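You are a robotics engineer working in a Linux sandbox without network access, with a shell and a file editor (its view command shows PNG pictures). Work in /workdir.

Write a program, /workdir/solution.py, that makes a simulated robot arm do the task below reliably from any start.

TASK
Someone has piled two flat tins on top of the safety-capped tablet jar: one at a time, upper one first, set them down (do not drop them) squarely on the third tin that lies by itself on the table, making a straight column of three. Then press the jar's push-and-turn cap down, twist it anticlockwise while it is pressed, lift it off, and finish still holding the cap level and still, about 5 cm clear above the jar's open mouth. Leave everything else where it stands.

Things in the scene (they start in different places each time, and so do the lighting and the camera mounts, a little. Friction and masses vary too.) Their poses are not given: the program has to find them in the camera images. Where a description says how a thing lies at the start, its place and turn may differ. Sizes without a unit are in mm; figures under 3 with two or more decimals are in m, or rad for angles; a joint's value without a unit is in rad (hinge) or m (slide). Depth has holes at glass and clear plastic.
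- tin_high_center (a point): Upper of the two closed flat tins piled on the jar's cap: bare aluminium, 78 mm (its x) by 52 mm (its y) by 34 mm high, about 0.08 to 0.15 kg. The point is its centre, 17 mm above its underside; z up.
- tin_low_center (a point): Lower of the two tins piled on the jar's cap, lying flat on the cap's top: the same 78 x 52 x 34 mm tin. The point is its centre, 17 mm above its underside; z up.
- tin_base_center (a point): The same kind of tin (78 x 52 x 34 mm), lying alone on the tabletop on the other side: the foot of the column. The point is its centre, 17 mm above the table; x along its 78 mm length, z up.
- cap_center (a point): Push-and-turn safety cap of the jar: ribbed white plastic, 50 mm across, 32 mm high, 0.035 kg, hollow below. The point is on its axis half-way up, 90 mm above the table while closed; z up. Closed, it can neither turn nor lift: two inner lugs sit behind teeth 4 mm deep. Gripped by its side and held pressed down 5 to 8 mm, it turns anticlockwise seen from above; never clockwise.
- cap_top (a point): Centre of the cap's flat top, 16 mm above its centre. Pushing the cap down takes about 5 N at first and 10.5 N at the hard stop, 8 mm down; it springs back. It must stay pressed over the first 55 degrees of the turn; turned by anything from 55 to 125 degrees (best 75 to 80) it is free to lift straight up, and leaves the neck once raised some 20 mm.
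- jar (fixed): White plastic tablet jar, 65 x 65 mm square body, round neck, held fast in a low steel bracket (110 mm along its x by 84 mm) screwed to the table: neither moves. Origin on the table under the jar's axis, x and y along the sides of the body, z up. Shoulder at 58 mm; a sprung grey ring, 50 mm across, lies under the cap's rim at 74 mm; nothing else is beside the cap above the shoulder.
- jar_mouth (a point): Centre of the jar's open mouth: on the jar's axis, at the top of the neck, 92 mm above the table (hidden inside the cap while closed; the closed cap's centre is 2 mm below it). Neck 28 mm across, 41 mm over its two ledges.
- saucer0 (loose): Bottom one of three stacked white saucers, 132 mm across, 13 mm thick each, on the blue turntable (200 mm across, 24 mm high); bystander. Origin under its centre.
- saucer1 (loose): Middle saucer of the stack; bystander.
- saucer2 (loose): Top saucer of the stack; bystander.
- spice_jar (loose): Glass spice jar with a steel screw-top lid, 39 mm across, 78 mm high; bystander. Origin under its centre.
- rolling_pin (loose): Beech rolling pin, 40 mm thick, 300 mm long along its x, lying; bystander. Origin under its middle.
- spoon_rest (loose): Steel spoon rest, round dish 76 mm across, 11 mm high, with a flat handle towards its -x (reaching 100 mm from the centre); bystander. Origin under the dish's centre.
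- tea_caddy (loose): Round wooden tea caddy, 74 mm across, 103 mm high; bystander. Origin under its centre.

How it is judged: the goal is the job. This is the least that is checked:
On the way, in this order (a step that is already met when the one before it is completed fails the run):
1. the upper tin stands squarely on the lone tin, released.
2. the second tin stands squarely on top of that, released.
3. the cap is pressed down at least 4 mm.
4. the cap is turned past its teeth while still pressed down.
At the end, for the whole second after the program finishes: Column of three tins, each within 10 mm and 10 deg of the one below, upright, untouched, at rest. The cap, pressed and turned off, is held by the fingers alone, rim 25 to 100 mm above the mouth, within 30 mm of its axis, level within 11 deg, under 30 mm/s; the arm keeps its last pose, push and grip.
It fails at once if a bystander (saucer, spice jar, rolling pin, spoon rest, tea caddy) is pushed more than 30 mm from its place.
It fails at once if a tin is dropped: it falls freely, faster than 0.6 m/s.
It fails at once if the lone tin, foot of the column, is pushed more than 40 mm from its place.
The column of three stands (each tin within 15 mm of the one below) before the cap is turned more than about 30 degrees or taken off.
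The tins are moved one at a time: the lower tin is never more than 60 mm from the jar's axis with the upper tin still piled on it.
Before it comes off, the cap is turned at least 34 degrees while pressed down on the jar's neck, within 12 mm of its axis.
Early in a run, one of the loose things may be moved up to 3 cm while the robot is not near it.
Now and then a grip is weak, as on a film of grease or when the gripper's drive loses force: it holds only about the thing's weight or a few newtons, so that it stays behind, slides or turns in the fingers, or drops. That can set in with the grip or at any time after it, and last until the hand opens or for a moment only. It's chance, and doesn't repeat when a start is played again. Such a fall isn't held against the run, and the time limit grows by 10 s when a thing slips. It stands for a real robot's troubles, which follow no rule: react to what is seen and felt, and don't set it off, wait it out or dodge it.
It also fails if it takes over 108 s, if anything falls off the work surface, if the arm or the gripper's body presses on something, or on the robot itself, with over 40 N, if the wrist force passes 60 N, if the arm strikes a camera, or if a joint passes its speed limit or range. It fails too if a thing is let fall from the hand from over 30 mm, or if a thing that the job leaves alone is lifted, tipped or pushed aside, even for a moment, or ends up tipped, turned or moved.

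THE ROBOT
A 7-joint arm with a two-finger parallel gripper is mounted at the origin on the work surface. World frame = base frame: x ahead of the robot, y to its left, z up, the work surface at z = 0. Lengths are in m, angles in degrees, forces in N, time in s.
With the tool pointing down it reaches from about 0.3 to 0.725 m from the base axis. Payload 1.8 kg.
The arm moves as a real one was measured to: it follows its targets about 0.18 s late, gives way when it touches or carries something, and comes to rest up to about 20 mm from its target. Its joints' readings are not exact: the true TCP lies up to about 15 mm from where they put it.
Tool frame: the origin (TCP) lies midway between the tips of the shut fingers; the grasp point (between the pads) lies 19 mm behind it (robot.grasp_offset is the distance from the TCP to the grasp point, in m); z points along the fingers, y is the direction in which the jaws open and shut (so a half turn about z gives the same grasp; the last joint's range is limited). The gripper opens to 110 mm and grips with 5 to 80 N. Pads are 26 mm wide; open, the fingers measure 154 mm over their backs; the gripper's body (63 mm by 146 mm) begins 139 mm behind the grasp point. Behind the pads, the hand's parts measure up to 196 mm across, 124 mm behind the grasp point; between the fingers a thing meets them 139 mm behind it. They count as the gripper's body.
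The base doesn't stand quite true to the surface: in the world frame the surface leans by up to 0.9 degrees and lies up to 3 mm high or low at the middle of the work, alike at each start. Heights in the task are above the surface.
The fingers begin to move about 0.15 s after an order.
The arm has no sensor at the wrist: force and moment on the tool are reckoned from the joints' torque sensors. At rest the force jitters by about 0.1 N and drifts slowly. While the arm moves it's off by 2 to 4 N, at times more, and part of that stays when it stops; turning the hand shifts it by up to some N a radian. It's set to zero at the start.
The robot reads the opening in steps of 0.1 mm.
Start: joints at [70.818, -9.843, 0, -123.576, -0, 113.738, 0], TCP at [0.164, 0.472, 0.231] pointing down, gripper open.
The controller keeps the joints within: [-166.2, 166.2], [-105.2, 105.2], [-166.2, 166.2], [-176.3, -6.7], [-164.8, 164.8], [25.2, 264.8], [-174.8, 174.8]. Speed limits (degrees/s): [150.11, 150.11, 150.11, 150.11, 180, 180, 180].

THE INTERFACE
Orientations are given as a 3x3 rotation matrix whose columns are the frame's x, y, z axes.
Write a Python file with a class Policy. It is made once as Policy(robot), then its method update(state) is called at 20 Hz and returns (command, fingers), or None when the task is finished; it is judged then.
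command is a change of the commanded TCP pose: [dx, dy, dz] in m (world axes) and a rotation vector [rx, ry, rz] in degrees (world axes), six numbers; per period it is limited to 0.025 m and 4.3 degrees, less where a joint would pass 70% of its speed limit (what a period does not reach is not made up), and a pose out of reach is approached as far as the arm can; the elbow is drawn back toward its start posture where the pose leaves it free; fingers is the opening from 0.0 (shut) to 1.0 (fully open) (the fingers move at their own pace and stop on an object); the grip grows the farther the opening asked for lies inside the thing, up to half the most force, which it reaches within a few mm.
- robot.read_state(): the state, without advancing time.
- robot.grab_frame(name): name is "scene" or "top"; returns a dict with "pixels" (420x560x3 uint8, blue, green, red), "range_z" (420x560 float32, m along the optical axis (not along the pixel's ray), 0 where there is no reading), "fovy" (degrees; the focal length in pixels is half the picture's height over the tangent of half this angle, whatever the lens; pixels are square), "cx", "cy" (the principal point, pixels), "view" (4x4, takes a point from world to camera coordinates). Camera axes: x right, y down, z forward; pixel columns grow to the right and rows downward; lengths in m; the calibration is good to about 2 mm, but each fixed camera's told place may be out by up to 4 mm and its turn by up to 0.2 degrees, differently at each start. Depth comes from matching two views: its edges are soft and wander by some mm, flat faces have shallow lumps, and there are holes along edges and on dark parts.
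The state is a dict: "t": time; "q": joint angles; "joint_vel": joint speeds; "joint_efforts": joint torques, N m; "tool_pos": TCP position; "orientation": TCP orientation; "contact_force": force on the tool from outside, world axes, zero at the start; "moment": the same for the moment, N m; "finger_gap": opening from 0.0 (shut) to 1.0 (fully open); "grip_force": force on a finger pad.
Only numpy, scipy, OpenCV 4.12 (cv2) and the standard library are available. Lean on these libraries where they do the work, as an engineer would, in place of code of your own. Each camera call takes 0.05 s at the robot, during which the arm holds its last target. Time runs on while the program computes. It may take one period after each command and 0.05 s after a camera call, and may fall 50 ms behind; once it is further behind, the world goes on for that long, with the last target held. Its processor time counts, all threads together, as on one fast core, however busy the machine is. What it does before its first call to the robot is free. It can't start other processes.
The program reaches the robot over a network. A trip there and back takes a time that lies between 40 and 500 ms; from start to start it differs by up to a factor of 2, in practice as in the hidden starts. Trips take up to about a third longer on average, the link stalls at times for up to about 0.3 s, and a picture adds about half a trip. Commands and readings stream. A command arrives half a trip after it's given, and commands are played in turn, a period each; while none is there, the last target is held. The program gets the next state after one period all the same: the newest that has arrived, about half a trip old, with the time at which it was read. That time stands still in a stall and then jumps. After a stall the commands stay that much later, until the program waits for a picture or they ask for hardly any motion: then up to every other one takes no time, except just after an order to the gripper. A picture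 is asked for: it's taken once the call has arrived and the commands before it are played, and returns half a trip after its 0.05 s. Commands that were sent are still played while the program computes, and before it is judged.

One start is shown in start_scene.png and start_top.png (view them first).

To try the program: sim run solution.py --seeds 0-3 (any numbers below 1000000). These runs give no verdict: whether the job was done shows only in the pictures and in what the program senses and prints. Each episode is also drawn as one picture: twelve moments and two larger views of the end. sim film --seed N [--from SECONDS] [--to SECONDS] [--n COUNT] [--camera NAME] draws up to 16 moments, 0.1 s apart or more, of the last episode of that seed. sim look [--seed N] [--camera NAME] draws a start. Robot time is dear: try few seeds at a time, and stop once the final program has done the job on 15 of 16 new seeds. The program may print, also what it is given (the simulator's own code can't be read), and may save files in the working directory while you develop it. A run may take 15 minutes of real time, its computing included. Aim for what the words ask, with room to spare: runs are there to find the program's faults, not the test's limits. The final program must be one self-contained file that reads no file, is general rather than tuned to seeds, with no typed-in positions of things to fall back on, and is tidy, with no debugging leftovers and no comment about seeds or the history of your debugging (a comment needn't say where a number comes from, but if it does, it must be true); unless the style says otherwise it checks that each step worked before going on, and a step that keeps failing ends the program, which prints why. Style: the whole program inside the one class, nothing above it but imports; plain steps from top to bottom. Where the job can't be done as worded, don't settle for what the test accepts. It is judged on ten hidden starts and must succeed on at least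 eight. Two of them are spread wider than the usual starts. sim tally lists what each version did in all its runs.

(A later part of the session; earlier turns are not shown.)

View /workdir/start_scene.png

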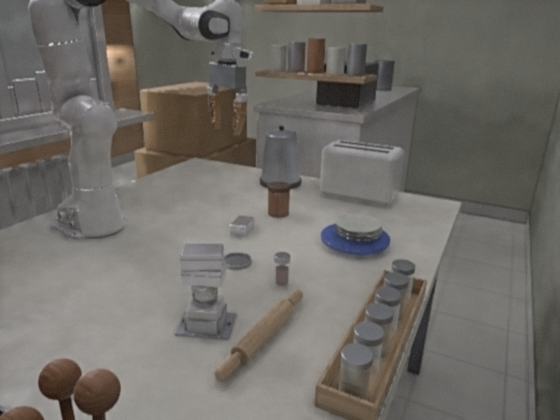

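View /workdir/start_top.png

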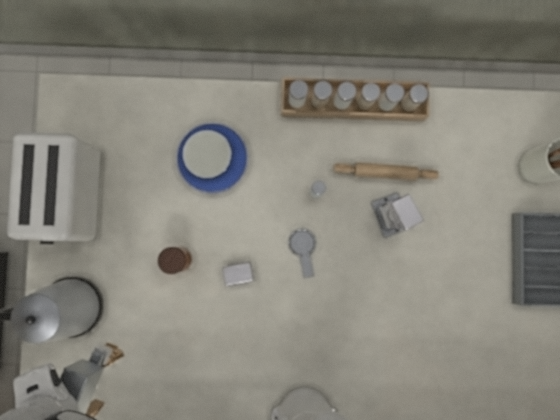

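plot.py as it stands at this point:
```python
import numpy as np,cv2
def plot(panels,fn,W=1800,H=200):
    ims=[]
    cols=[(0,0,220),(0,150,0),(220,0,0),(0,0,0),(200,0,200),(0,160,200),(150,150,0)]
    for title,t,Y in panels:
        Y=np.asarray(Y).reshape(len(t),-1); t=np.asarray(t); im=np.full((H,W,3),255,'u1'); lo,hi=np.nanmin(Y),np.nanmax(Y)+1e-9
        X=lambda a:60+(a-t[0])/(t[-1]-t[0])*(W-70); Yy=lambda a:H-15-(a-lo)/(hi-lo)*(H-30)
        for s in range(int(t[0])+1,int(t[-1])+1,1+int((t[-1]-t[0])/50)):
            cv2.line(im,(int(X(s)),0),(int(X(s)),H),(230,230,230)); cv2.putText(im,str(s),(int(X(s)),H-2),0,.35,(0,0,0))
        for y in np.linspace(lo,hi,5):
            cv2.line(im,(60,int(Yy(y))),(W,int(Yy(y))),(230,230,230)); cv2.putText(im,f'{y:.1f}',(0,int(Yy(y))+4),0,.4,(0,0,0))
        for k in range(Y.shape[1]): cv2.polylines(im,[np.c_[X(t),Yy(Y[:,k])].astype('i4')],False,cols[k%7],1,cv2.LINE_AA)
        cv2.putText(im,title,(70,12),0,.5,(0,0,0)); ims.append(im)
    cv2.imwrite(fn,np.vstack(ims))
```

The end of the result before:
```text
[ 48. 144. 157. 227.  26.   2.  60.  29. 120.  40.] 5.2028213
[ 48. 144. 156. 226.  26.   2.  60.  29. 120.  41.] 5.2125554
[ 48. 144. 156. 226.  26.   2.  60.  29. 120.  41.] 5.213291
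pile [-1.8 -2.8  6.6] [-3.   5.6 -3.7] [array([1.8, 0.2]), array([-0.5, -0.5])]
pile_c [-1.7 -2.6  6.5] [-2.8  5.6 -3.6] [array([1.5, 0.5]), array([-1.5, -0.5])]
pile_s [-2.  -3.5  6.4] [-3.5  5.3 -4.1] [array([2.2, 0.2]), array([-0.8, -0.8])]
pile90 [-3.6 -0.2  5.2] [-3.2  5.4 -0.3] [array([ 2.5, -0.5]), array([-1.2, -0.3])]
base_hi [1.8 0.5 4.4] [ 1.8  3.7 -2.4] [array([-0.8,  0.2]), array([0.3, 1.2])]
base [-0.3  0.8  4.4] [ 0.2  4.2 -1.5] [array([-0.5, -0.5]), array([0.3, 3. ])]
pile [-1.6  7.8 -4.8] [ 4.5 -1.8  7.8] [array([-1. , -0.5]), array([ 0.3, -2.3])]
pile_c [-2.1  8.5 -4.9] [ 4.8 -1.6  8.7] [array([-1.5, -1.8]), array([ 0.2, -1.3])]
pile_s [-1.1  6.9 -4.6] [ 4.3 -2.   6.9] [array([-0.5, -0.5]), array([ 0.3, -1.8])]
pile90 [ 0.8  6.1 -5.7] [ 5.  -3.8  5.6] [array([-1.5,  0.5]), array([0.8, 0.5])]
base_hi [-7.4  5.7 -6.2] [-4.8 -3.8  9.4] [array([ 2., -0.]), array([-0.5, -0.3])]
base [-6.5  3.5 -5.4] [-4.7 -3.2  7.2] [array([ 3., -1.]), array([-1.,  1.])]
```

```bash
cd /workdir; cat > solution.py <<'E'
import itertools

import cv2
import numpy as np
from scipy import ndimage
from scipy.spatial.transform import Rotation


class Policy:
    """Stacks the two piled tins on the lone one, then presses, turns and lifts the cap.

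    Places are kept in the top camera's world frame. Before each grip and each set-down
    the hand is found in the scene camera, which tells how far off the joints' readings are.
    The steps are generators that yield one command a period.
    """

    PERIOD = 0.05
    X, Y, UP = np.eye(3)
    TIN = np.array([0.078, 0.052, 0.034])
    CAP_WIDTH, CAP_HEIGHT, CAP_TOP, MOUTH = 0.050, 0.032, 0.106, 0.092
    FULL_OPENING = 0.110
    TIP_RISE = 0.009  # fingertips above the underside of what they hold
    BODY = np.array([0.048, 0.144, 0.070])  # the gripper's box as it looks in the pictures
    BODY_BACK = 0.191  # from the TCP to the middle of that box
    FINGER_BACK = ((0.002, 0.0), (0.029, 0.060), (0.041, 0.120))  # (thickness, height above the tip)
    PAD_WIDTH = 0.026

    class Failed(Exception):
        """A step cannot be made to work."""

    def __init__(self, robot):
        cv2.setNumThreads(1)
        self.robot = robot
        self.state = robot.read_state()
        self.opening = self.FULL_OPENING
        self.table = None  # surface height is table @ (x, y, 1)
        self.scene_shift = None  # from the top camera's world to the scene camera's
        self.hand_error = np.zeros(3)  # true TCP less the TCP as read
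        self.aim_bias = np.zeros(3)  # how far set-downs were seen to land from their aim
        self.steps = self.job()

    def update(self, state):
        self.state = state
        try:
            command = next(self.steps)
        except StopIteration:
            return None
        except self.Failed as reason:
            print(f"Stopped at {state['t']:.1f} s: {reason}")
            return None
        return command, self.opening / self.FULL_OPENING

    # ------------------------------------------------------------------ the job

    def job(self):
        self.find_sites()
        yield from self.build_column()
        yield from self.open_jar()
        print(f"Done at {self.state['t']:.1f} s")

    def find_sites(self):
        top, scene = self.picture("top"), self.picture("scene")
        self.table = self.fit_table(top)
        tins = self.find_tins(top)
        piled = [tin for tin in tins if tin["top"] > self.CAP_TOP + 1.5 * self.TIN[2]]
        lone = [tin for tin in tins if tin["top"] < 1.25 * self.TIN[2]]
        if not piled or not lone:
            raise self.Failed("the pile or the lone tin is not to be seen")
        pile, self.foot = (max(group, key=lambda tin: tin["score"]) for group in (piled, lone))
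        self.jar = pile["pos"]
        self.scene_shift = self.compare_cameras(scene, (pile, self.foot))
        bearing = np.radians(self.bearing(pile["pos"]) + self.bearing(self.foot["pos"])) / 2
        self.lookout = np.array([0.32 * np.cos(bearing), 0.32 * np.sin(bearing), 0.22])

    def build_column(self):
        below = self.foot
        for level in (1, 2):
            yield from self.travel(self.lookout)
            tins = self.find_tins(self.picture("top"))
            source = min(tins, key=lambda tin: self.apart(tin["pos"], self.jar))
            below = min(tins, key=lambda tin: self.apart(tin["pos"], self.foot["pos"]))
            self.report(below)
            yield from self.pick(source)
            yield from self.place(below)
        yield from self.travel(self.lookout)
        self.view = self.picture("top")
        self.report(min(self.find_tins(self.view), key=lambda tin: self.apart(tin["pos"], self.foot["pos"])))

    def report(self, tin):
        off = (tin["pos"] - self.foot["pos"]) * 1e3
        print(f"{self.state['t']:.1f} column", off.round(1), round(self.wrap(tin["yaw"] - self.foot["yaw"]), 1))

    def pick(self, tin):
        grip = tin["pos"] + (self.TIP_RISE - self.TIN[2] / 2) * self.UP
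        yaw = self.reachable_yaw(tin["yaw"], grip)
        self.opening = self.TIN[1] + 0.036
        yield from self.travel(grip + 0.055 * self.UP, yaw)
        yield from self.find_hand()
        yield from self.settle(grip + 0.045 * self.UP, yaw, 0.003)
        yield from self.rise_or_sink(grip, yaw, 0.06)
        yield from self.settle(grip, yaw, 0.0015)
        yield from self.close_on(self.TIN[1])
        print(f"{self.state['t']:.1f} picked", (self.tcp() - grip).round(4), self.gap(), self.state["grip_force"])
        yield from self.rise_or_sink(grip + 0.04 * self.UP, yaw, 0.1)

    def place(self, below):
        grip = below["pos"] + (self.TIN[2] / 2 + self.TIP_RISE) * self.UP
        yaw = self.reachable_yaw(below["yaw"], grip)
        yield from self.travel(np.r_[grip[:2], self.tcp()[2]], yaw)
        yield from self.travel(grip + 0.03 * self.UP, yaw)
        yield from self.find_hand()
        yield from self.settle(grip + 0.012 * self.UP, yaw, 0.0015)
        felt = yield from self.push_down(grip, yaw, 4.0, 0.010)
        print(f"{self.state['t']:.1f} placed", felt, (self.tcp() - grip).round(4), self.gap())
        yield from self.wait(0.3)
        yield from self.move_fingers(self.TIN[1] + 0.026)
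        yield from self.rise_or_sink(grip + 0.05 * self.UP, yaw, 0.12)
        yield from self.travel(np.r_[grip[:2], 0.2])

    def open_jar(self):
        cap = self.find_cap(self.view)
        grip = cap + (self.TIP_RISE - self.CAP_HEIGHT / 2) * self.UP
        yaw = self.bearing(grip) - 40
        self.opening = self.CAP_WIDTH + 0.036
        yield from self.travel(grip + 0.055 * self.UP, yaw)
        yield from self.find_hand()
        yield from self.settle(grip + 0.045 * self.UP, yaw, 0.003)
        yield from self.rise_or_sink(grip, yaw, 0.06)
        yield from self.settle(grip, yaw, 0.0015)
        yield from self.close_on(self.CAP_WIDTH)
        held = self.tcp()
        print(f"{self.state['t']:.1f} cap", (held - grip).round(4), self.gap(), self.state["grip_force"])
        felt = yield from self.push_down(held, yaw, 12.0, 0.014)
        yield from self.wait(0.5)
        print(f"{self.state['t']:.1f} pressed", felt, (self.tcp() - held).round(4))
        yield from self.glide(np.zeros(3), 80 * self.UP, 2.0)
        yield from self.wait(0.6)
        print(f"{self.state['t']:.1f} turned", self.yaw() - yaw, (self.tcp() - held).round(4))
        yaw = self.yaw()
        yield from self.glide(0.05 * self.UP, np.zeros(3), 2.0)
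        end = held + (self.MOUTH + 0.05 - self.CAP_TOP + self.CAP_HEIGHT) * self.UP
        yield from self.settle(end, yaw, 0.002)
        yield from self.wait(0.5)
        self.picture("scene")
        print(f"{self.state['t']:.1f} lifted", self.gap())

    # ------------------------------------------------------------------ moving

    def tcp(self):
        return self.state["tool_pos"] + self.hand_error

    def yaw(self):
        return self.bearing(self.state["orientation"][:, 0])

    def gap(self):
        return self.state["finger_gap"] * self.FULL_OPENING

    def reachable_yaw(self, yaw, pos):
        """Of the two equal grips at this yaw, the nearer one that suits the last joint."""
        straight = self.bearing(pos)
        options = [straight + self.wrap(yaw - straight) + half for half in (-180, 0, 180)]
        options = [option for option in options if abs(option - straight) < 125]
        return min(options, key=lambda option: abs(option - self.yaw()))

    def turn_to(self, yaw):
        """The rotation vector that points the hand straight down at this yaw."""
        goal = Rotation.from_euler("xz", [180, yaw], degrees=True)
        return (goal * Rotation.from_matrix(self.state["orientation"]).inv()).as_rotvec(degrees=True)

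    def wait(self, seconds):
        for _ in range(round(seconds / self.PERIOD)):
            yield np.zeros(6)

    def wait_still(self):
        """Lets the commands under way play out."""
        start = self.state["t"]
        while self.state["t"] < start + 0.45:
            yield np.zeros(6)
        while np.abs(self.state["joint_vel"][[1, 3, 5, 6]]).max() > 1.5 and self.state["t"] < start + 1.5:
            yield np.zeros(6)

    def glide(self, shift, turn, seconds):
        count = int(seconds / self.PERIOD) + 1
        for share in np.diff(1 - np.cos(np.linspace(0, np.pi, count + 1))) / 2:
            yield np.r_[shift, turn] * share

    def travel(self, pos, yaw=None):
        shift = pos - self.tcp()
        turn = self.turn_to(self.yaw() if yaw is None else yaw)
        seconds = max(0.4 + np.linalg.norm(shift) / 0.3, np.linalg.norm(turn) / 45)
        yield from self.glide(shift, turn, seconds)
        yield from self.wait_still()

    def steer(self, pos, yaw):
        """One period's correction toward a pose, gentle enough for the link's delay."""
        return np.r_[pos - self.tcp(), self.turn_to(yaw)] * 1.2 * self.PERIOD

    def settle(self, pos, yaw, tolerance):
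        for _ in range(50):
            if np.abs(pos - self.tcp()).max() < tolerance and np.abs(self.turn_to(yaw)).max() < 1.0:
                return
            yield self.steer(pos, yaw)

    def rise_or_sink(self, pos, yaw, speed):
        """Goes straight up or down to pos, steering sideways on the way."""
        height = pos[2] - self.tcp()[2]
        moves = itertools.chain(self.glide(height * self.UP, np.zeros(3), abs(height) / speed), self.wait_still())
        for move in moves:
            command = self.steer(pos, yaw)
            command[2] = move[2]
            yield command

    def push_down(self, pos, yaw, force, depth):
        """Sinks slowly until the force is felt (True) or the hand is depth below pos (False)."""
        rest = self.state["contact_force"][2]
        for _ in range(120):
            if self.state["contact_force"][2] - rest > force:
                return True
            if self.tcp()[2] < pos[2] - depth:
                break
            command = self.steer(pos, yaw)
            command[2] = -0.012 * self.PERIOD
            yield command
        return False

    def move_fingers(self, opening):
        count = int(abs(opening - self.opening) / 0.004) + 1
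        for self.opening in np.linspace(self.opening, opening, count + 1)[1:]:
            yield np.zeros(6)
        yield from self.wait(0.4)

    def close_on(self, width):
        yield from self.move_fingers(width - 0.015)
        yield from self.wait(0.2)

    # ------------------------------------------------------------------ seeing

    def picture(self, name):
        frame = dict(self.robot.grab_frame(name))
        self.state = self.robot.read_state()
        frame["focal"] = frame["range_z"].shape[0] / 2 / np.tan(np.radians(frame["fovy"] / 2))
        frame["eye"] = np.linalg.inv(frame["view"])[:3, 3]
        smooth = cv2.GaussianBlur(frame["pixels"].astype(np.float32), (0, 0), 0.6)
        frame["slopes"] = [cv2.Sobel(smooth, -1, *order, scale=1 / 8) for order in ((1, 0), (0, 1))]
        return frame

    @staticmethod
    def project(frame, points):
        """Pixel places of world points, and their depths."""
        local = points @ frame["view"][:3, :3].T + frame["view"][:3, 3]
        return local[..., :2] / local[..., 2:] * frame["focal"] + (frame["cx"], frame["cy"]), local[..., 2]

    @staticmethod
    def cloud(frame):
        """The world point of each pixel; holes in the depth land on the camera itself."""
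        depth = cv2.medianBlur(frame["range_z"], 3)
        rows, columns = np.indices(depth.shape)
        rays = np.dstack([columns - frame["cx"], rows - frame["cy"], np.full(depth.shape, frame["focal"])])
        return (rays * (depth / frame["focal"])[..., None]) @ frame["view"][:3, :3] + frame["eye"]

    @staticmethod
    def in_reach(points):
        radius = np.hypot(points[..., 0], points[..., 1])
        return (radius > 0.22) & (radius < 0.78) & (points[..., 0] > 0.1)

    def fit_table(self, frame):
        points = self.cloud(frame)[::3, ::3]
        points = points[self.in_reach(points)]
        terms = np.c_[points[:, :2], np.ones(len(points))]
        plane = np.zeros(3)
        for band in (0.025, 0.012, 0.007):
            flat = np.abs(points[:, 2] - terms @ plane) < band
            plane = np.linalg.lstsq(terms[flat], points[flat, 2], rcond=None)[0]
        return plane

    def surface(self, points):
        return points[..., :2] @ self.table[:2] + self.table[2]

    def flat_tops(self, points, height, length, width):
        """Middles of the patches of about this size at this height above the table."""
        mask = self.in_reach(points) & (np.abs(points[..., 2] - self.surface(points) - height) < 0.013)
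        labels, _ = ndimage.label(cv2.morphologyEx(mask.astype(np.uint8), cv2.MORPH_OPEN, np.ones((4, 4))))
        for label, window in enumerate(ndimage.find_objects(labels), 1):
            patch = points[window][labels[window] == label]
            middle, sides, _ = cv2.minAreaRect(patch[:, :2].astype(np.float32))
            if abs(max(sides) - length) < 0.018 and abs(min(sides) - width) < 0.016:
                yield np.r_[middle, self.surface(np.array(middle)) + height]

    def find_tins(self, frame):
        """Every tin that lies flat and uppermost: on the table, on the column or on the cap."""
        points = self.cloud(frame)
        tins = []
        for top in np.r_[self.TIN[2] * np.arange(1, 4), self.CAP_TOP + self.TIN[2] * np.arange(1, 3)]:
            for middle in self.flat_tops(points, top, *self.TIN[:2]):
                pos, yaw = middle - self.TIN[2] / 2 * self.UP, 0.0
                for turns, reach, step in ((np.arange(-90, 90, 6), 0.0105, 0.0015), (np.arange(-5, 6), 0.002, 0.0005)):
                    shifts = self.grid(self.X, self.Y, reach, step)
                    shapes = [self.box_edges(frame, pos, self.spin(yaw + turn), self.TIN) for turn in turns]
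                    best, shift, score = self.best_match(frame, shapes, shifts)
                    pos, yaw = pos + shift, yaw + turns[best]
                tins.append({"pos": pos, "yaw": yaw, "top": top, "score": score})
        return tins

    def find_cap(self, frame):
        tops = list(self.flat_tops(self.cloud(frame), self.CAP_TOP, self.CAP_WIDTH, self.CAP_WIDTH))
        top = min(tops, key=lambda top: self.apart(top, self.jar))
        angles = np.linspace(0, 2 * np.pi, 13)
        ring = top + np.c_[np.cos(angles), np.sin(angles), 0 * angles] * self.CAP_WIDTH / 2
        _, shift, _ = self.best_match(frame, [np.stack([ring[:-1], ring[1:]], 1)], self.grid(self.X, self.Y, 0.008, 0.0005))
        return top + shift - self.CAP_HEIGHT / 2 * self.UP

    def compare_cameras(self, scene, tins):
        """How far the scene camera puts these tins from where the top camera does."""
        shifts = []
        for tin in tins:
            turn = self.spin(tin["yaw"])
            across, upward, along = self.view_axes(scene, tin["pos"])
            edges = self.box_edges(scene, tin["pos"], turn, self.TIN)
            _, shift, _ = self.best_match(scene, [edges], self.grid(across, upward, 0.015, 0.00075))
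            shifts.append(shift + along * self.depth_error(scene, tin["pos"] + shift, turn, self.TIN))
        print("cameras", (np.array(shifts) * 1e3).round(1).tolist())
        return np.mean(shifts, 0)

    def find_hand(self):
        """Measures hand_error with the arm at rest."""
        yield np.zeros(6)
        scene = self.picture("scene")
        pose = self.state["orientation"]
        tip = self.state["tool_pos"] + self.scene_shift
        across, upward, along = self.view_axes(scene, tip)
        for rolls, reach, step in (((0,), 0.024, 0.0015), (np.linspace(-1.5, 1.5, 7), 0.004, 0.0005)):
            poses = [Rotation.from_rotvec(along * roll, degrees=True).as_matrix() @ pose for roll in rolls]
            shapes = [self.hand_edges(scene, tip, rolled) for rolled in poses]
            best, shift, score = self.best_match(scene, shapes, self.grid(across, upward, reach, step))
            pose = poses[best]
            tip = tip + shift
            tip = tip + along * self.depth_error(scene, tip - self.BODY_BACK * pose[:, 2], pose, self.BODY)
        self.hand_error = tip - self.scene_shift - self.state["tool_pos"]
        print(f"{self.state['t']:.1f} hand", (self.hand_error * 1e3).round(1), rolls[best], round(score, 2))

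    def hand_edges(self, frame, tip, pose):
        """The edges of the gripper's box and fingers that face the camera."""
        eye = (frame["eye"] - tip) @ pose
        half_gap, half_pad = self.gap() / 2, self.PAD_WIDTH / 2
        lines = []
        for side in (-1, 1):
            lines.append([(-half_pad, side * half_gap, 0), (half_pad, side * half_gap, 0)])
            for x, (low, high) in itertools.product((-half_pad, half_pad), itertools.pairwise(self.FINGER_BACK)):
                near = x * eye[0] > 0
                if near or side * eye[1] < half_gap:
                    lines.append([(x, side * half_gap, -rise) for _, rise in (low, high)])
                if near or (side * eye[1] - half_gap) * (high[1] - low[1]) + eye[2] * (high[0] - low[0]) > 0:
                    lines.append([(x, side * (half_gap + thick), -rise) for thick, rise in (low, high)])
        body = self.box_edges(frame, tip - self.BODY_BACK * pose[:, 2], pose, self.BODY)
        return np.concatenate([body, np.array(lines) @ pose.T + tip])

    @staticmethod
    def box_edges(frame, middle, pose, size):
        """The edges of a box that face the camera, as pairs of world points."""
        eye = (frame["eye"] - middle) @ pose / (size / 2)
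        edges = []
        for axis, a, b in itertools.product(range(3), (-1, 1), (-1, 1)):
            if a * eye[axis - 2] > 1 or b * eye[axis - 1] > 1:
                edges.append(np.roll([[-1, a, b], [1, a, b]], axis, axis=1))
        return (np.array(edges) * size / 2) @ pose.T + middle

    def best_match(self, frame, shapes, shifts):
        """Which shape, moved by which shift, has the most contrast across its edges, and its score."""
        scores = []
        for edges in shapes:
            ends = self.project(frame, edges + shifts[:, None, None])[0].astype(np.float32)
            run = ends[:, :, 1] - ends[:, :, 0]
            spots = ends[:, :, :1] + run[:, :, None] * np.linspace(0.1, 0.9, 10, dtype=np.float32)[:, None]
            dx, dy = (
                cv2.remap(slope, spots.reshape(len(shifts), -1, 2), None, cv2.INTER_LINEAR)
                .reshape(len(shifts), len(edges), 2, -1, 3).mean(3)
                for slope in frame["slopes"]
            )
            length = np.linalg.norm(run, axis=-1) + 1e-6
            contrast = np.linalg.norm(dx * run[..., 1, None, None] - dy * run[..., 0, None, None], axis=-1)
            strength = np.sqrt(contrast / length[..., None] + 1).mean(-1)
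            scores.append((strength * length).sum(1) / length.sum(1))
        shape, shift = np.unravel_index(np.argmax(scores), np.shape(scores))
        return shape, shifts[shift], float(np.max(scores))

    def depth_error(self, frame, middle, pose, size):
        """How much farther from the camera a box's faces are measured than expected."""
        along = self.view_axes(frame, middle)[2]
        errors, weights = [], []
        for axis, facing in enumerate(along @ pose):
            face = np.roll(self.grid(self.Y, self.UP, 0.6, 0.1) - np.sign(facing) * self.X, axis, axis=1)
            points = (face * size / 2) @ pose.T + middle
            pixels, expected = self.project(frame, points)
            depth = ndimage.map_coordinates(frame["range_z"], pixels.T[::-1], order=0)
            error = (depth / expected - 1) * np.linalg.norm(points - frame["eye"], axis=1)
            error = error[np.abs(error) < 0.035]
            if len(error):
                errors.append(np.median(error))
                weights.append(len(error) * abs(facing) ** 3 / size[axis])
        return np.average(errors, weights=weights) if errors else np.nan

    # ------------------------------------------------------------------ geometry

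    def view_axes(self, frame, pos):
        """Unit vectors across, up and along the camera's line of sight to pos."""
        along = (pos - frame["eye"]) / np.linalg.norm(pos - frame["eye"])
        across = np.cross(along, self.UP) / np.hypot(*along[:2])
        return across, np.cross(across, along), along

    @staticmethod
    def grid(first, second, reach, step):
        ticks = np.arange(-reach, reach + step / 2, step)
        return (ticks[:, None, None] * first + ticks[:, None] * second).reshape(-1, 3)

    @staticmethod
    def spin(yaw):
        return Rotation.from_euler("z", yaw, degrees=True).as_matrix()

    @staticmethod
    def bearing(vector):
        return np.degrees(np.arctan2(vector[1], vector[0]))

    @staticmethod
    def apart(first, second):
        return np.linalg.norm((first - second)[:2])

    @staticmethod
    def wrap(angle):
        """An angle between two tins, for which a half turn changes nothing."""
        return (angle + 90) % 180 - 90
E
cat > mkdev.sh <<'E'
#!/bin/bash
# dev.py = solution.py + recorder
cat solution.py > dev.py
cat >> dev.py <<'X'

import pickle as _pk, os as _os, time as _tm
_Base=Policy
class Policy(_Base):
    def __init__(s,robot):
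        s._log=[]; s._pics=[]; s._id=f'{int(_tm.time())%100000}_{_os.getpid()}'; print('rec',s._id)
        _Base.__init__(s,robot)
    def picture(s,name):
        f=_Base.picture(s,name); s._pics.append((name,s.state,{k:v for k,v in f.items() if k!='slopes'},s.hand_error.copy())); return f
    def update(s,st):
        out=None
        try:
            out=_Base.update(s,st); s._log.append((st,out,s.hand_error.copy()))
        finally:
            if out is None or len(s._log)%400==0: _pk.dump((s._log,s._pics),open(f'/workdir/data/r_{s._id}.pkl','wb'))
        return out
X
[ -n "$1" ] && cat "$1" >> dev.py
true
E
chmod +x mkdev.sh
cat > off.py <<'E'
import pickle,glob,time,numpy as np,solution
class Rb:
    def __init__(s,st,fr): s.st,s.fr=st,fr
    def read_state(s): return s.st
    def grab_frame(s,n): return s.fr[n][0]
if __name__=='__main__':
  for p in sorted(glob.glob('data/p_*')):
    P=solution.Policy(Rb(*pickle.load(open(p,'rb')))); t=time.time(); P.find_sites(); print(time.time()-t,[(x['pos'].round(4),x['yaw'],x['top'],round(x['score'],2)) for x in P.find_tins(P.picture('top'))])
    t=time.time(); list(P.find_hand()); print(time.time()-t)
E
python3 off.py
```

```text
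Traceback (most recent call last):
  File "/workdir/off.py", line 8, in <module>
    P=solution.Policy(Rb(*pickle.load(open(p,'rb')))); t=time.time(); P.find_sites(); print(time.time()-t,[(x['pos'].round(4),x['yaw'],x['top'],round(x['score'],2)) for x in P.find_tins(P.picture('top'))])
                                                                      ~~~~~~~~~~~~^^
  File "/workdir/solution.py", line 68, in find_sites
    raise self.Failed("the pile or the lone tin is not to be seen")
solution.Policy.Failed: the pile or the lone tin is not to be seen
```

```bash
cd /workdir; cat > t.py <<'E'
from off import *
import cv2
from scipy import ndimage
for p in sorted(glob.glob('data/p_*')):
    P=solution.Policy(Rb(*pickle.load(open(p,'rb')))); f=P.picture('top'); P.table=P.fit_table(f); pts=P.cloud(f); print(P.table)
    for h in(.034,.174):
        mask=P.in_reach(pts)&(abs(pts[...,2]-P.surface(pts)-h)<.013)
        l,n=ndimage.label(cv2.morphologyEx(mask.astype('u1'),cv2.MORPH_OPEN,np.ones((4,4))))
        print(h,[np.round(np.array(cv2.minAreaRect(pts[l==i][:,:2].astype('f4'))[1])*1e3).tolist() for i in range(1,n+1)])
E
python3 t.py
```

```text
[-0.00490755 -0.00958703  0.00183915]
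0.034 [[118.0, 22.0], [67.0, 149.0], [51.0, 74.0], [201.0, 60.0], [96.0, 24.0]]
0.174 [[9.0, 23.0], [383.0, 71.0], [99.0, 30.0]]
[-0.00384515 -0.00616416 -0.00454653]
0.034 [[119.0, 190.0], [163.0, 455.0], [14.0, 22.0], [17.0, 10.0], [82.0, 55.0], [783.0, 184.0], [131.0, 39.0]]
0.174 [[48.0, 73.0], [4.0, 13.0], [116.0, 37.0]]
[-0.00257747 -0.00756031  0.00100589]
0.034 [[88.0, 184.0], [297.0, 39.0], [82.0, 56.0], [45.0, 189.0], [139.0, 36.0], [10.0, 13.0], [96.0, 16.0]]
0.174 [[95.0, 59.0], [105.0, 30.0], [4.0, 18.0]]
[-0.00575235 -0.00392093 -0.00201697]
0.034 [[112.0, 181.0], [40.0, 228.0], [54.0, 80.0], [789.0, 195.0], [748.0, 9.0], [120.0, 565.0]]
0.174 [[418.0, 63.0], [103.0, 28.0]]
[-0.00590675 -0.00802674  0.00060523]
0.034 [[91.0, 181.0], [38.0, 200.0], [77.0, 50.0], [214.0, 69.0], [105.0, 24.0]]
0.174 [[150.0, 63.0], [4.0, 21.0], [115.0, 37.0]]
[-0.00462141 -0.00621905 -0.00500679]
0.034 [[123.0, 32.0], [108.0, 194.0], [81.0, 55.0], [5.0, 15.0], [218.0, 95.0], [79.0, 15.0], [4.0, 11.0]]
0.174 [[72.0, 334.0], [113.0, 35.0], [17.0, 5.0]]
```

```bash
cd /workdir; sed -i 's/cv2.morphologyEx(mask.astype(np.uint8), cv2.MORPH_OPEN, np.ones((4, 4)))/ndimage.binary_opening(mask, np.ones((4, 4)))/' solution.py; python3 off.py
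```

```text
cameras [[-4.3, 2.9, -7.4], [-4.3, 3.4, -4.2]]
0.24061298370361328 [(array([0.5301, 0.1577, 0.0147]), np.float64(-52.0), np.float64(0.034), 3.58), (array([0.3921, 0.3777, 0.0813]), np.float64(-82.0), np.float64(0.10200000000000001), 3.89), (array([ 0.4014, -0.25  ,  0.1593]), np.float64(-12.0), np.float64(0.174), 3.04)]
0.0 hand [-4.8 -0.  -1.6] -0.5 3.46
0.056571245193481445
cameras [[0.4, -3.8, 13.7], [-2.0, -1.1, 9.1]]
0.21136713027954102 [(array([ 0.564 , -0.1786,  0.0114]), np.float64(73.0), np.float64(0.034), 4.82), (array([0.5009, 0.4635, 0.0757]), np.float64(81.0), np.float64(0.10200000000000001), 4.29), (array([0.5036, 0.0787, 0.15  ]), np.float64(-31.0), np.float64(0.174), 5.12)]
0.0 hand [-1.9 -3.5 -7.8] 1.0 3.05
0.060091257095336914
cameras [[-6.0, 0.1, -6.0], [-7.8, -0.4, -2.7]]
0.23270845413208008 [(array([ 0.5876, -0.1255,  0.0175]), np.float64(14.0), np.float64(0.034), 3.39), (array([0.3792, 0.4531, 0.0816]), np.float64(-81.0), np.float64(0.10200000000000001), 3.79), (array([0.5229, 0.1529, 0.1555]), np.float64(-12.0), np.float64(0.174), 3.66)]
0.0 hand [ 1.9 -5.5  3.8] 1.5 3.2
0.06414484977722168
cameras [[0.9, -6.0, -1.8], [3.7, -5.2, -3.0]]
0.23301172256469727 [(array([0.5588, 0.3055, 0.0106]), np.float64(-80.0), np.float64(0.034), 4.08), (array([0.4434, 0.4442, 0.0787]), np.float64(87.0), np.float64(0.10200000000000001), 4.18), (array([ 0.436 , -0.2897,  0.1536]), np.float64(24.0), np.float64(0.174), 3.62)]
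0.0 hand [-16.8   8.3   3.3] 1.5 3.74
0.06007552146911621
cameras [[1.0, -7.0, 8.2], [1.9, -4.0, 3.3]]
0.2341480255126953 [(array([ 0.6156, -0.2074,  0.0157]), np.float64(-91.0), np.float64(0.034), 4.15), (array([0.3794, 0.4283, 0.0799]), np.float64(-83.0), np.float64(0.10200000000000001), 3.67), (array([0.5425, 0.1718, 0.153 ]), np.float64(-7.0), np.float64(0.174), 3.77)]
0.0 hand [-10.   -3.2  -3.7] 1.5 3.09
0.058417320251464844
cameras [[4.1, 0.8, 5.2], [7.2, -6.2, 5.5]]
0.22484326362609863 [(array([0.5671, 0.1104, 0.0087]), np.float64(27.0), np.float64(0.034), 2.8), (array([0.457 , 0.3976, 0.0753]), np.float64(-83.0), np.float64(0.10200000000000001), 4.4), (array([ 0.5101, -0.1889,  0.1508]), np.float64(-24.0), np.float64(0.174), 3.02)]
0.0 hand [-13.7   0.9  -1.3] 1.0 3.44
0.05789923667907715
```

```bash
cd /workdir; python3 - <<'E'
s=open('solution.py').read()
s=s.replace("""            if abs(max(sides) - length) < 0.018 and abs(min(sides) - width) < 0.016:
""","""            colour = np.median(frame["pixels"][window][labels[window] == label], axis=0)
            grey = np.ptp(colour) < 0.25 * colour.max()
            if grey and abs(max(sides) - length) < 0.018 and abs(min(sides) - width) < 0.016:
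""").replace("def flat_tops(self, points,","def flat_tops(self, frame, points,").replace("self.flat_tops(points,","self.flat_tops(frame, points,").replace("self.flat_tops(self.cloud","self.flat_tops(frame, self.cloud")
open('solution.py','w').write(s)
E
python3 off.py | grep -c "0.102"; ./mkdev.sh; sim run dev.py --seeds 0-2
```

```text
1
seed 0: ran (77.4 s, 1.07 s of it while the program computed)
  peaks (forces smoothed over 0.04 s; joint_speed as a share of its limit): {'wrist_N': 22.61, 'joint_speed': 0.41}
  printed:
    rec 24581_6234
    cameras [[0.5, -3.9, 13.7], [-1.9, -1.1, 9.1]]
    5.0 column [0.3 0.3 0. ] 0.0
    8.6 hand [-1.6  0.8 -4.8] 0.5 3.61
    14.8 picked [ 0.0002 -0.0003  0.0003] 0.049834479638009056 39.99496010922675
    20.0 hand [ 0.3  2.1 -7.5] 0.0 4.01
    25.1 placed True [ 0.0005 -0.0004 -0.0011] 0.049712036199095026
    31.4 column [-1.9 -0.6 34. ] -1.0
    34.8 hand [-3.1 -0.6 -6.9] 1.5 3.92
    40.2 picked [-0.0008 -0.0012  0.0002] 0.049834479638009056 39.982724051806144
    45.6 hand [ 1.   2.9 -7.4] 0.0 4.28
    49.8 placed True [-0.0021  0.0005  0.0012] 0.049712036199095026
    55.8 column [-6.7  1.1 68. ] -2.0
    58.8 hand [-3.2 -1.5 -7.2] 1.5 3.76
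    64.2 cap [-0.0028 -0.004   0.0001] 0.04714072398190045 40.00259408925558
    67.8 pressed True [-0.0001  0.0001 -0.0084]
    70.5 turned 78.40969135913718 [ 0.0009 -0.0069 -0.0084]
    75.9 lifted 0.04714072398190045
    Done at 75.9 s
seed 1: ran (75.89 s, 1.43 s of it while the program computed)
  peaks (forces smoothed over 0.04 s; joint_speed as a share of its limit): {'wrist_N': 16.42, 'joint_speed': 0.36}
  printed:
    rec 24581_6235
    cameras [[2.2, -6.3, -1.3], [3.8, -5.3, -3.0]]
    5.1 column [ 0.  -0.5 -0. ] 0.0
    7.9 hand [-3.2 13.3 -5.6] -0.5 5.04
    13.1 picked [-0.0001  0.0005  0.0002] 0.05007936651583711 39.847139329940546
    19.2 hand [-12.6   8.3  -3.4] 1.5 5.31
    22.5 placed True [0.0003 0.0004 0.0014] 0.04995692307692308
    29.0 column [-2.3  1.5 34. ] 0.0
    32.2 hand [-2.2 12.3 -4.4] -0.5 4.98
    37.6 picked [0.0001 0.0011 0.0004] 0.05020180995475113 39.77058349648814
    43.9 hand [-12.2   7.2  -2.6] 1.5 5.15
    47.0 placed True [0.0008 0.0007 0.0013] 0.05020180995475113
    53.5 column [-4.4  5.9 68. ] -2.0
    58.6 hand [-2.1 14.4 -0.9] -1.5 5.43
    63.9 cap [0.002  0.0015 0.0012] 0.04726316742081449 39.9986890281798
    67.5 pressed True [-0.0001  0.0002 -0.0085]
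    70.1 turned 79.6671704912113 [-0.0004 -0.0017 -0.0083]
    74.4 lifted 0.04726316742081449
    Done at 74.4 s
seed 2: ran (75.52 s, 1.18 s of it while the program computed)
  peaks (forces smoothed over 0.04 s; joint_speed as a share of its limit): {'wrist_N': 16.49, 'joint_speed': 0.43}
  printed:
    rec 24581_6237
    cameras [[-5.9, -0.1, -5.9], [-9.2, 5.7, -2.1]]
    5.0 column [-1.8  6.8  0. ] 1.0
    8.2 hand [ 2.7 -1.8  4.2] 0.5 3.91
    14.8 picked [0.0028 0.     0.    ] 0.04995692307692308 39.94468010650735
    19.9 hand [6.7 2.6 2.7] -1.0 3.7
    23.3 placed True [-0.0027  0.0007 -0.0007] 0.04995692307692308
    29.4 column [ 2.7  2.1 34. ] 2.0
    32.4 hand [-0.4 -0.3  3.2] 1.5 3.93
    37.6 picked [-0.0005 -0.0019  0.0002] 0.049834479638009056 39.99051662228269
    42.7 hand [5.8 3.  0.4] -0.5 3.79
    47.5 placed True [-0.0037  0.0005 -0.0016] 0.049834479638009056
    54.2 column [ 1.6  9.5 67.9] 3.0
    56.8 hand [-2.   0.6  3.2] 1.5 4.21
    62.4 cap [-0.0009 -0.004   0.0003] 0.04726316742081449 40.000075484103945
    65.9 pressed True [-0.0002 -0.     -0.0084]
    68.6 turned 79.27818874582978 [-0.0006  0.0032 -0.008 ]
    74.0 lifted 0.04726316742081449
    Done at 74.0 s
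seed 0 drawn, picture: /workdir/pics/film_11_0.png
seed 1 drawn, picture: /workdir/pics/film_11_1.png
seed 2 drawn, picture: /workdir/pics/film_11_2.png
3 run
```

View /workdir/pics/film_11_0.png

```bash
cd /workdir; cat > z5.py <<'E'
import sys,pickle,numpy as np; from plot import plot
log,pics=pickle.load(open(sys.argv[1],'rb')); a,b=map(float,sys.argv[2:4])
log=[l for l in log if l[1] is not None]
t=np.array([l[0]['t'] for l in log]); k=(t>a)&(t<b)
pos=np.array([l[0]['tool_pos'] for l in log])*1e3; c=np.cumsum([l[1][0][:3] for l in log],0)*1e3+[164,472,231]
g=lambda n:np.array([l[0][n] for l in log])[k]
plot([('pos',t[k],pos[k]),('z',t[k],np.c_[pos[k,2],c[k,2]]),('pos-cmd',t[k],np.clip(pos-c,-20,20)[k]),('F',t[k],g('contact_force')),('M',t[k],g('moment')),('gap',t[k],np.c_[g('finger_gap')*110,g('grip_force'),np.array([l[1][1] for l in log])[k]*110]),('qd',t[k],np.clip(g('joint_vel'),-6,6))],'v.png',H=220)
E
python3 z5.py data/r_24581_6234.pkl 31 77
```

View /workdir/v.png

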